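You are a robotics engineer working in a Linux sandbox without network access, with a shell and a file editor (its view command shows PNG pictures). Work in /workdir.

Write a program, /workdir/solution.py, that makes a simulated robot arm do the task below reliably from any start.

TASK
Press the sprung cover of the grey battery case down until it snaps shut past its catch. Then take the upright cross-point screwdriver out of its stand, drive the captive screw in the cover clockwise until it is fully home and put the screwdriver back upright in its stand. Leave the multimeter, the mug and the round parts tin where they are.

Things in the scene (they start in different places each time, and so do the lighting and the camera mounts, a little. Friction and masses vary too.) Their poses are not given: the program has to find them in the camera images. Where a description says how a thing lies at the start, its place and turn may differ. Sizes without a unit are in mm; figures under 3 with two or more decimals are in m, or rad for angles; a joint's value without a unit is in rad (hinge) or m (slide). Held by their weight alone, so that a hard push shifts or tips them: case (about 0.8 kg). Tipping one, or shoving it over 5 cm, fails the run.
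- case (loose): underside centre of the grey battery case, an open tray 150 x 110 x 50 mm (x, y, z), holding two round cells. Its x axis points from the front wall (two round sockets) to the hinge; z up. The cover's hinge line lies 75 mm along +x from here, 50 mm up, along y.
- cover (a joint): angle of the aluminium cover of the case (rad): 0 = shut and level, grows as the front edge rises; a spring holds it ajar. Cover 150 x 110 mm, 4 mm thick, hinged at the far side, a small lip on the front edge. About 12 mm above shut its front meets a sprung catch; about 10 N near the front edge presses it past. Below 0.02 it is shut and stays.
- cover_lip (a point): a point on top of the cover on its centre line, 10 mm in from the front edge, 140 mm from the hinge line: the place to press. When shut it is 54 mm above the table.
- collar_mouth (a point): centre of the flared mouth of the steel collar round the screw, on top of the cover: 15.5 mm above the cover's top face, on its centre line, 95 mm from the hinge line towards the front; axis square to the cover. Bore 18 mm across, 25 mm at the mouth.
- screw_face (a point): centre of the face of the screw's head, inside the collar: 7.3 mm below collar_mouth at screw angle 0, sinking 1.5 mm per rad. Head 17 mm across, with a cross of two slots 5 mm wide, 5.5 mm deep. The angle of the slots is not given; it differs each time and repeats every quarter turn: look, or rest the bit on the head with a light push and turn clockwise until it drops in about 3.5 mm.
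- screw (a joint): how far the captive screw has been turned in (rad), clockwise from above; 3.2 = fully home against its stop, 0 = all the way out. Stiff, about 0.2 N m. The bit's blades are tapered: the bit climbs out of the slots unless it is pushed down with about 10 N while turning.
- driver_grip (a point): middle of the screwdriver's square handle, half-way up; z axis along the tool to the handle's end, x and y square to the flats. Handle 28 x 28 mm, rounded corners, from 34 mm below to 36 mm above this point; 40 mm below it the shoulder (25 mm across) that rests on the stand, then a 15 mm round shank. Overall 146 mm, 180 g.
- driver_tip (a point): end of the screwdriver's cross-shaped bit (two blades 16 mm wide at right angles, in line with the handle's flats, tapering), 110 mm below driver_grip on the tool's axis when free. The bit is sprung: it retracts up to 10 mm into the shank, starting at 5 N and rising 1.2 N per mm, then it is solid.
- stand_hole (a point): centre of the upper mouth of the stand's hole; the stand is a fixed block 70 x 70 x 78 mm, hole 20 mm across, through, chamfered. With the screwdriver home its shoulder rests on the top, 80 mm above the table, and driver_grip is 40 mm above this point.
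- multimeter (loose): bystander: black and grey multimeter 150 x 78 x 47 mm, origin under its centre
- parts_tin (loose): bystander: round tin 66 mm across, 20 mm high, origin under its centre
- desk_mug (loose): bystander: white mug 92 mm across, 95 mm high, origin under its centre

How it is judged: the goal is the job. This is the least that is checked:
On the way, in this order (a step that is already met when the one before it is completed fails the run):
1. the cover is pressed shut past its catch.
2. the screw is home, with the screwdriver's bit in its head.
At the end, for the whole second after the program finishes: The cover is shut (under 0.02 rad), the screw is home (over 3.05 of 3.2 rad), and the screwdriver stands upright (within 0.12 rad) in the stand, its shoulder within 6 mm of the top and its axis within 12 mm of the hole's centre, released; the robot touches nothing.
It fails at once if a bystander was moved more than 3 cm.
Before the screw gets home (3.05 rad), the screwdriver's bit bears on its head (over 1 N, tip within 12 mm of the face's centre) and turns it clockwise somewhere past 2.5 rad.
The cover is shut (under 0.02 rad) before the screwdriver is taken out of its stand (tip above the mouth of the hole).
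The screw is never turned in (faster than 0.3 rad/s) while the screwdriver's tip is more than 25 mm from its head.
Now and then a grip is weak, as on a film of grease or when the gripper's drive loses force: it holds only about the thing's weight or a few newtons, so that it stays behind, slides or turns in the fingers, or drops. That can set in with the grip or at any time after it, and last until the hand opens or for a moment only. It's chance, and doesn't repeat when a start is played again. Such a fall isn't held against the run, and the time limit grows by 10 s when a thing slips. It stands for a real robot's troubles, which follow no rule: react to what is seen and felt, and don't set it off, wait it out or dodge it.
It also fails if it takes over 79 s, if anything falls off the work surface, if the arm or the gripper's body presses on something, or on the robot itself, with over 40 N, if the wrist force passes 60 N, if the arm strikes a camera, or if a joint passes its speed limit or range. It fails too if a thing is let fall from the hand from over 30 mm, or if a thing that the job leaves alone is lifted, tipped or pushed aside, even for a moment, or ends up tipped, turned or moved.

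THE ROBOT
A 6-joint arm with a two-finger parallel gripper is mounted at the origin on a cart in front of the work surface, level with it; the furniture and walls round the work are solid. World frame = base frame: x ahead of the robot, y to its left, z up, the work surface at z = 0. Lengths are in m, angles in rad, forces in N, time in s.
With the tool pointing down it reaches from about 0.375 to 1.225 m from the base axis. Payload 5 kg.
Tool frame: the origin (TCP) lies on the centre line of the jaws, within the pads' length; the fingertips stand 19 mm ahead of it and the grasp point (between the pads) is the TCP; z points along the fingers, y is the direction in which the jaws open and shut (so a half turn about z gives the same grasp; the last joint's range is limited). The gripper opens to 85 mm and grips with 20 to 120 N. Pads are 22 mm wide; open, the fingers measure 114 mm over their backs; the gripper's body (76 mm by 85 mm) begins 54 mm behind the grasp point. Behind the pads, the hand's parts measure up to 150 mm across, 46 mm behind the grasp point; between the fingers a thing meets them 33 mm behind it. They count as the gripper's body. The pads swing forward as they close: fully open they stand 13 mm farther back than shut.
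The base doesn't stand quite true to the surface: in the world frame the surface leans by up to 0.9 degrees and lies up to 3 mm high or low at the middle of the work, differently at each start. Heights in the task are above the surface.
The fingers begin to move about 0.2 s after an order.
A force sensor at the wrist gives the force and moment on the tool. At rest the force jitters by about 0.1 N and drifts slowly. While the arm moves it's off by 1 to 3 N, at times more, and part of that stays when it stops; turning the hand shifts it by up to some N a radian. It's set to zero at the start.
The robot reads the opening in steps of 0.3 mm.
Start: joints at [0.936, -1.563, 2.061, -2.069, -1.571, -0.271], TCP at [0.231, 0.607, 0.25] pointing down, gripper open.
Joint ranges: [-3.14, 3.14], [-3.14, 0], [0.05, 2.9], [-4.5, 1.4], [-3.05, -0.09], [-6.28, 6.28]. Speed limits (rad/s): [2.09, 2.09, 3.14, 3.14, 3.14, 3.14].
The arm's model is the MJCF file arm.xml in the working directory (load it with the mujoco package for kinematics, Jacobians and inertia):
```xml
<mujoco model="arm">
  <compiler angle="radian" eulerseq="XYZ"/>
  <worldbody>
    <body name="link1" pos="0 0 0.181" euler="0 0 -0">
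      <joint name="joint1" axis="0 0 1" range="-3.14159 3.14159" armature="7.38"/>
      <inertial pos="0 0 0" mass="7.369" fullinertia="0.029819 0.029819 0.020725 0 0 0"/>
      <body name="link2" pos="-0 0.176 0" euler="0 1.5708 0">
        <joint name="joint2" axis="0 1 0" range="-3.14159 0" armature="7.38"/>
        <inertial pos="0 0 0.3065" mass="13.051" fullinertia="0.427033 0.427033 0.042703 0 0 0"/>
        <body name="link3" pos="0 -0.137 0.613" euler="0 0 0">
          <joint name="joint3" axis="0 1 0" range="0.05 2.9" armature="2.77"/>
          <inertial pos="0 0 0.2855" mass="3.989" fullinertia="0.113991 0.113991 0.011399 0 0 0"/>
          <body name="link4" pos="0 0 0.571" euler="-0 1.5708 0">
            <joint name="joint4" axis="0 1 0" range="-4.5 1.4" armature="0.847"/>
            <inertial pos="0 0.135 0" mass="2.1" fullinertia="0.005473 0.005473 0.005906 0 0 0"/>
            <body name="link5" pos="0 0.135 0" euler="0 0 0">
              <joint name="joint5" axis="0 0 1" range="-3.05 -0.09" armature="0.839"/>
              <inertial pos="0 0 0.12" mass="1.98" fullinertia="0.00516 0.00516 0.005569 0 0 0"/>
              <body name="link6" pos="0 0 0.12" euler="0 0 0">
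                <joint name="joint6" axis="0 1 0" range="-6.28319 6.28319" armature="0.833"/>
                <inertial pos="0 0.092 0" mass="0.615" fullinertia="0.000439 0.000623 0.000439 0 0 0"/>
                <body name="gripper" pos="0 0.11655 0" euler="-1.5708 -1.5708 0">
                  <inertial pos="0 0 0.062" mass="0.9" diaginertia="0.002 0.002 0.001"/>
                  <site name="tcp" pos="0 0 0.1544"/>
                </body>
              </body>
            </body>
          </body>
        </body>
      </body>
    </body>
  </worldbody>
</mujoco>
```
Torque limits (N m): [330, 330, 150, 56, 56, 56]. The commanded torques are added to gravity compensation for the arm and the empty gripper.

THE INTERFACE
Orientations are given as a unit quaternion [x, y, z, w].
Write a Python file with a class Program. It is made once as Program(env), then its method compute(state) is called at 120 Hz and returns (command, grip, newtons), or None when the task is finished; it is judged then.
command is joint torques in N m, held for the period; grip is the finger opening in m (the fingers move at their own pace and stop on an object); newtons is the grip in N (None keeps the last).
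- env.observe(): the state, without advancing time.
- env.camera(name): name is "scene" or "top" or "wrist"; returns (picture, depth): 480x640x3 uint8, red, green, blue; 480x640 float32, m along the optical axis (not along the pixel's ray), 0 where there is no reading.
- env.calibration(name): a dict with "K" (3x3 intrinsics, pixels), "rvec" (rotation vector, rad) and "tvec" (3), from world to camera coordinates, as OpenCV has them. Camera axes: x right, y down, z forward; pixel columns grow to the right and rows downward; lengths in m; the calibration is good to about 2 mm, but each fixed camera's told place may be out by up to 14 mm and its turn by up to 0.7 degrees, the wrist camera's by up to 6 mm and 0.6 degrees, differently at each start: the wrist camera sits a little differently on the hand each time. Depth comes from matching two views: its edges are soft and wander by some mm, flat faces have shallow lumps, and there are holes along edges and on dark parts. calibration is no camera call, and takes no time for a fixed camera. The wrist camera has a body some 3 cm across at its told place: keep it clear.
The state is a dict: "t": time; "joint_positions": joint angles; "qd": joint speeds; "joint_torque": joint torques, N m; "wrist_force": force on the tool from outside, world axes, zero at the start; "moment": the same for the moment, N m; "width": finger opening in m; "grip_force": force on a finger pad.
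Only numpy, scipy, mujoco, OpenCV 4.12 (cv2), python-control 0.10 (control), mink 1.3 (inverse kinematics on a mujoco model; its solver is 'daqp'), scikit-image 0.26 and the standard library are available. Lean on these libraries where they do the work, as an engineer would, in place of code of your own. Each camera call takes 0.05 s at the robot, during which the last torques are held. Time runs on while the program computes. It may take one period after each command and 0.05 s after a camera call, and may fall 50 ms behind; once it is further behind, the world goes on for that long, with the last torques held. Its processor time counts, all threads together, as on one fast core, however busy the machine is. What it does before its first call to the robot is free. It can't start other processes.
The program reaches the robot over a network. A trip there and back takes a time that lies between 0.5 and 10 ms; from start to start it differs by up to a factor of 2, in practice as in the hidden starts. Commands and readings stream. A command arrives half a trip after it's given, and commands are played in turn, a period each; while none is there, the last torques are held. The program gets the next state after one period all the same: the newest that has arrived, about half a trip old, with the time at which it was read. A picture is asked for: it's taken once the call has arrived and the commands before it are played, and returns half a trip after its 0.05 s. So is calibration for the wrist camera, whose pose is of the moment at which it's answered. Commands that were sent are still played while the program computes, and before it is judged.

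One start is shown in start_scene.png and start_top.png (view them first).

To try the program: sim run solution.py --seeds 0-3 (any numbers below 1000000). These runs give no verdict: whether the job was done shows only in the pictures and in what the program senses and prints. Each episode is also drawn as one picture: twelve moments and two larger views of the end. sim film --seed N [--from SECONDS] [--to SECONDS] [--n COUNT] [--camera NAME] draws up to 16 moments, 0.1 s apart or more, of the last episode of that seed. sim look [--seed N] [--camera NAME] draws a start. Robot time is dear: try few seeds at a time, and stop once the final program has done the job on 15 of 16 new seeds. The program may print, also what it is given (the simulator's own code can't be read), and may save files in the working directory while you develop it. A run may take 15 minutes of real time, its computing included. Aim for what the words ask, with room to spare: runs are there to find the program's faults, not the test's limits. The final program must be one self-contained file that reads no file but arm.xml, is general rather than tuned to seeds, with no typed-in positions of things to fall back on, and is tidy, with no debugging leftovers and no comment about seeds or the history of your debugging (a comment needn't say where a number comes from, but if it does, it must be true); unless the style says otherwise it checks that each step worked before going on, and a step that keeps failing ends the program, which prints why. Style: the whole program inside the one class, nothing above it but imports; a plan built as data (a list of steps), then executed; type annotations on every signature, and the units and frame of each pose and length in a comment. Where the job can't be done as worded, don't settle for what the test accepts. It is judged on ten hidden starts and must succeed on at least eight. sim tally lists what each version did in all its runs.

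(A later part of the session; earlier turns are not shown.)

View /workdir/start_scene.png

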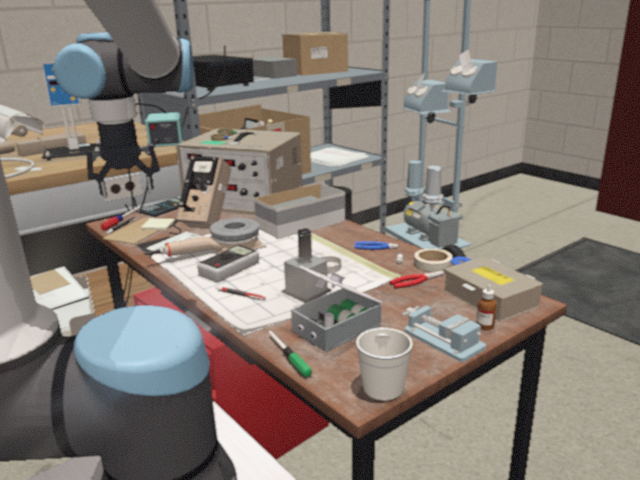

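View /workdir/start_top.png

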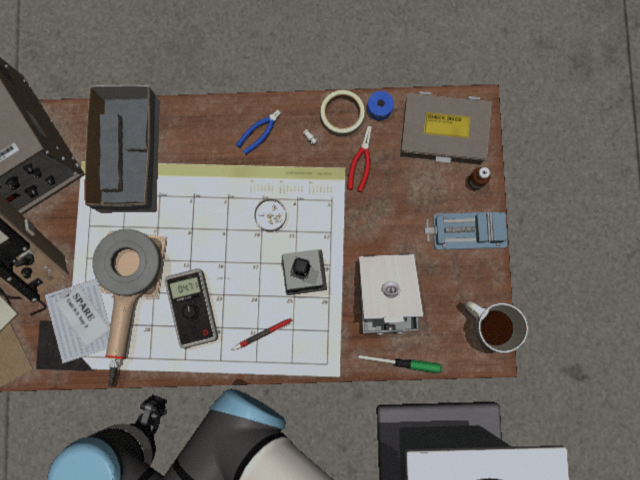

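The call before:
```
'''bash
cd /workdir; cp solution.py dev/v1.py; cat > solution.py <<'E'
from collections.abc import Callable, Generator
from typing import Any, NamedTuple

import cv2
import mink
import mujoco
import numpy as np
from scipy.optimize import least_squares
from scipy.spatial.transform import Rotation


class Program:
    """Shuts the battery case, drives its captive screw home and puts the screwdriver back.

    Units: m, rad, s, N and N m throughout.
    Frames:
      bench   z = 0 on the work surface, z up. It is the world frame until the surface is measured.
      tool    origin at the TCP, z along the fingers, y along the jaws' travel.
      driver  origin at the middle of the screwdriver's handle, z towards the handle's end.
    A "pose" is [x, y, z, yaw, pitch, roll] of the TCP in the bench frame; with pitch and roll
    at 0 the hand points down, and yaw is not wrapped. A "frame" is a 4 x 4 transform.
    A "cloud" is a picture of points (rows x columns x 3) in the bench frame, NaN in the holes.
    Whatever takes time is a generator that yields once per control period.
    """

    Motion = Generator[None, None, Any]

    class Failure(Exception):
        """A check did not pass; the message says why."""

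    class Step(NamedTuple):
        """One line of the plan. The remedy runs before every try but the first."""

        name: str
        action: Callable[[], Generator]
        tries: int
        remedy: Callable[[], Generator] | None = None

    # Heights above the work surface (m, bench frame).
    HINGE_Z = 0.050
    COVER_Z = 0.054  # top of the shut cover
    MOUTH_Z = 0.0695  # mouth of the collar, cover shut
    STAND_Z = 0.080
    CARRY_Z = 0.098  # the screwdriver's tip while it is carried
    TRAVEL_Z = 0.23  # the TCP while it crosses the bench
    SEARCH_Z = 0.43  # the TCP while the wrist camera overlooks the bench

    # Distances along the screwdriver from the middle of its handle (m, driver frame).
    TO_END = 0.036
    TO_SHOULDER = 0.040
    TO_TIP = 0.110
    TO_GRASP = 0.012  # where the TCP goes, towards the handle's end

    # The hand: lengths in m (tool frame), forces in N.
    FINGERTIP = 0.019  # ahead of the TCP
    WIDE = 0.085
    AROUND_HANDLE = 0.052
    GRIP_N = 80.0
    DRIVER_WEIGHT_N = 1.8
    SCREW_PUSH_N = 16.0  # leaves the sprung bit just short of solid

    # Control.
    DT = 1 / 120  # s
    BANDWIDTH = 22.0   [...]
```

View /workdir/m.png

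```text
seed 0: ran (34.96 s, 0.36 s of it while the program computed)
  peaks (forces smoothed over 0.04 s; joint_speed as a share of its limit): {'wrist_N': 49.8, 'joint_speed': 0.79}
  printed:
    /workdir/data/run002.pk
      0.1 s  done: find the case and the stand
      4.5 s  done: calibrate the wrist camera
       collar [0.3016 0.6611] 0.05462888547238087 [ 0.0063 -0.001   1.    ]
     11.2 s  done: shut the cover
       fit 12.2 free 3895 [524.4715 337.5857 119.0986] [-0.023   0.0103  0.9997] 0.93 24ms
       fit 13.8 held 1759 [ 0.4544  0.     11.922 ] [ 0.0007  0.     -1.    ] 0.98 6ms
       fit 14.6 held 1995 [ 0.4122  0.     11.8669] [ 0.0054  0.     -1.    ] 0.95 4ms
     14.6 s  done: take the screwdriver
       fit 15.6 held 2008 [ 0.3581  0.     11.8416] [ 0.0063  0.     -1.    ] 0.95 8ms
       collar [-0.0295 -0.3155] 0.05397856097731857 [ 0.0067 -0.0006  1.    ]
       fit 17.2 held 1958 [ 0.398   0.     11.7946] [ 0.0006  0.     -1.    ] 0.97 8ms
             the screw stopped at 0.39 N m, after 2.75 rad under load
     22.7 s  could not drive the screw home: the hand ran into something
       fit 23.7 held 1912 [ 0.3572  0.     11.7558] [ 0.0058  0.     -1.    ] 0.96 4ms
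       fit 27.9 free 529 [66.1582 31.0987 36.6812] [-0.2523  0.9228 -0.2911] 0.36 92ms
       fit 27.9 free 238 [411.9657  53.6637  29.6894] [-0.4256 -0.8447 -0.3246] 0.74 72ms
     27.9 s  could not drive the screw home: there is no room for the hand at the fallen screwdriver
       fit 28.3 free 522 [64.1271 34.8367 36.8271] [-0.3199  0.9085 -0.2688] 0.36 88ms
       fit 28.3 free 241 [406.4725  40.902   24.5841] [-0.4022 -0.8487 -0.3434] 0.94 64ms
     28.3 s  could not drive the screw home: there is no room for the hand at the fallen screwdriver
       fit 28.7 free 503 [68.7339 20.5445 39.0988] [ 0.1333 -0.8599  0.4928] 0.44 112ms
       fit 28.7 free 239 [422.5594  67.4835  32.9543] [0.5737 0.8025 0.1638] 0.7 56ms
     33.4 s  could not drive the screw home: the screwdriver has left the fingers
    Giving up: could not drive the screw home in 4 tries.
seed 1: ran (46.16 s, 0.15 s of it while the program computed)
  peaks (forces smoothed over 0.04 s; joint_speed as a share of its limit): {'wrist_N': 56.47, 'joint_speed': 0.72}
  printed:
    /workdir/data/run001.pk
      0.1 s  done: find the case and the stand
      4.1 s  done: calibrate the wrist camera
       collar [-0.1504  0.617 ] 0.054597238653979335 [ 0.0047 -0.0005  1.    ]
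     11.1 s  done: shut the cover
       fit 12.3 free 4084 [502.6296 459.3345 119.054 ] [0.0042 0.0035 1.    ] 0.93 28ms
       fit 14.1 held 1808 [ 0.3533  0.     11.9017] [ 0.0012  0.     -1.    ] 0.97 12ms
       fit 14.8 held 2007 [ 0.2693  0.     11.7694] [ 0.0046  0.     -1.    ] 0.95 8ms
     14.8 s  done: take the screwdriver
       fit 16.1 held 2025 [ 0.2935  0.     11.7896] [ 0.0058  0.     -1.    ] 0.95 8ms
       collar [-0.2899  0.0067] 0.053912247876386814 [ 0.0055 -0.003   1.    ]
       fit 17.7 held 1910 [ 0.2808  0.     11.7372] [ 0.0013  0.     -1.    ] 0.97 4ms
             the screw stopped at 0.20 N m, after 0.62 rad under load
     20.7 s  could not drive the screw home: the hand ran into something
       fit 21.7 held 1981 [ 0.2852  0.     11.8275] [ 0.0039  0.     -1.    ] 0.98 8ms
       fit 23.9 free 3949 [449.9469 177.8771 163.2036] [ 0.0005 -0.0064  1.    ] 0.91 20ms
       fit 25.6 held 1980 [ 0.384   0.     11.9326] [ 0.0053  0.     -1.    ] 0.98 4ms
       fit 26.2 held 2085 [ 0.3649  0.     11.9302] [ 0.0125  0.     -0.9999] 0.95 8ms
       fit 26.5 held 2003 [ 0.2852  0.     11.9686] [ 0.0098  0.     -1.    ] 0.95 8ms
       collar [-2.2597  0.9181] 0.05404682175928279 [ 0.0042 -0.0023  1.    ]
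       fit 28.1 held 1814 [ 0.4252  0.     11.8447] [ 0.0081  0.     -1.    ] 0.97 8ms
             the screw stopped at 0.20 N m, after 0.70 rad under load
     28.7 s  could not drive the screw home: the hand ran into something
       fit 29.6 held 2006 [ 0.3523  0.     11.9712] [ 0.0097  0.     -1.    ] 0.98 8ms
       fit 31.9 free 4021 [447.2891 177.1727 163.107 ] [ 0.0032 -0.0144  0.9999] 0.93 35ms
       fit 33.5 held 1922 [ 0.5227  0.     11.7819] [ 0.0098  0.     -1.    ] 0.97 4ms
       fit 34.1 held 2043 [ 0.5982  0.     11.8252] [ 0.0139  0.     -0.9999] 0.94 8ms
       fit 34.4 held 2037 [ 0.588   0.     11.8533] [ 0.0137  0.     -0.9999] 0.96 8ms
       collar [-2.832   0.9067] 0.0539789791016475 [ 0.0024 -0.0008  1.    ]
       fit 36.0 held 1942 [ 0.664   0.     11.7874] [ 0.0084  0.     -1.    ] 0.96 8ms
             the screw stopped at 0.20 N m, after 0.78 rad under load
     36.6 s  could not drive the screw home: the hand ran into something
       fit 37.6 held 1925 [ 0.5781  0.     11.8153] [ 0.0121  0.     -0.9999] 0.96 8ms
       fit 39.8 free 4107 [445.4334 176.7735 162.9895] [ 0.0111 -0.0173  0.9998] 0.92 32ms
       fit 41.5 held 1940 [ 1.1261  0.     11.6805] [ 0.0131  0.     -0.9999] 0.96 8ms
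       fit 42.1 held 1996 [ 1.103   0.     11.7742] [ 0.0163  0.     -0.9999] 0.96 12ms
       fit 42.4 held 1978 [ 1.0765  0.     11.6439] [ 0.015   0.     -0.9999] 0.96 8ms
       collar [-2.0793  0.4088] 0.05400572303065493 [ 0.0043 -0.0019  1.    ]
       fit 44.0 held 1877 [ 1.1494  0.     11.7439] [ 0.0081  0.     -1.    ] 0.98 10ms
             the screw stopped at 0.20 N m, after 0.87 rad under load
     44.6 s  could not drive the screw home: the hand ran into something
    Giving up: could not drive the screw home in 4 tries.
seed 0 drawn, picture: /workdir/pics/film_11_0.png
seed 1 drawn, picture: /workdir/pics/film_11_1.png
2 run
```

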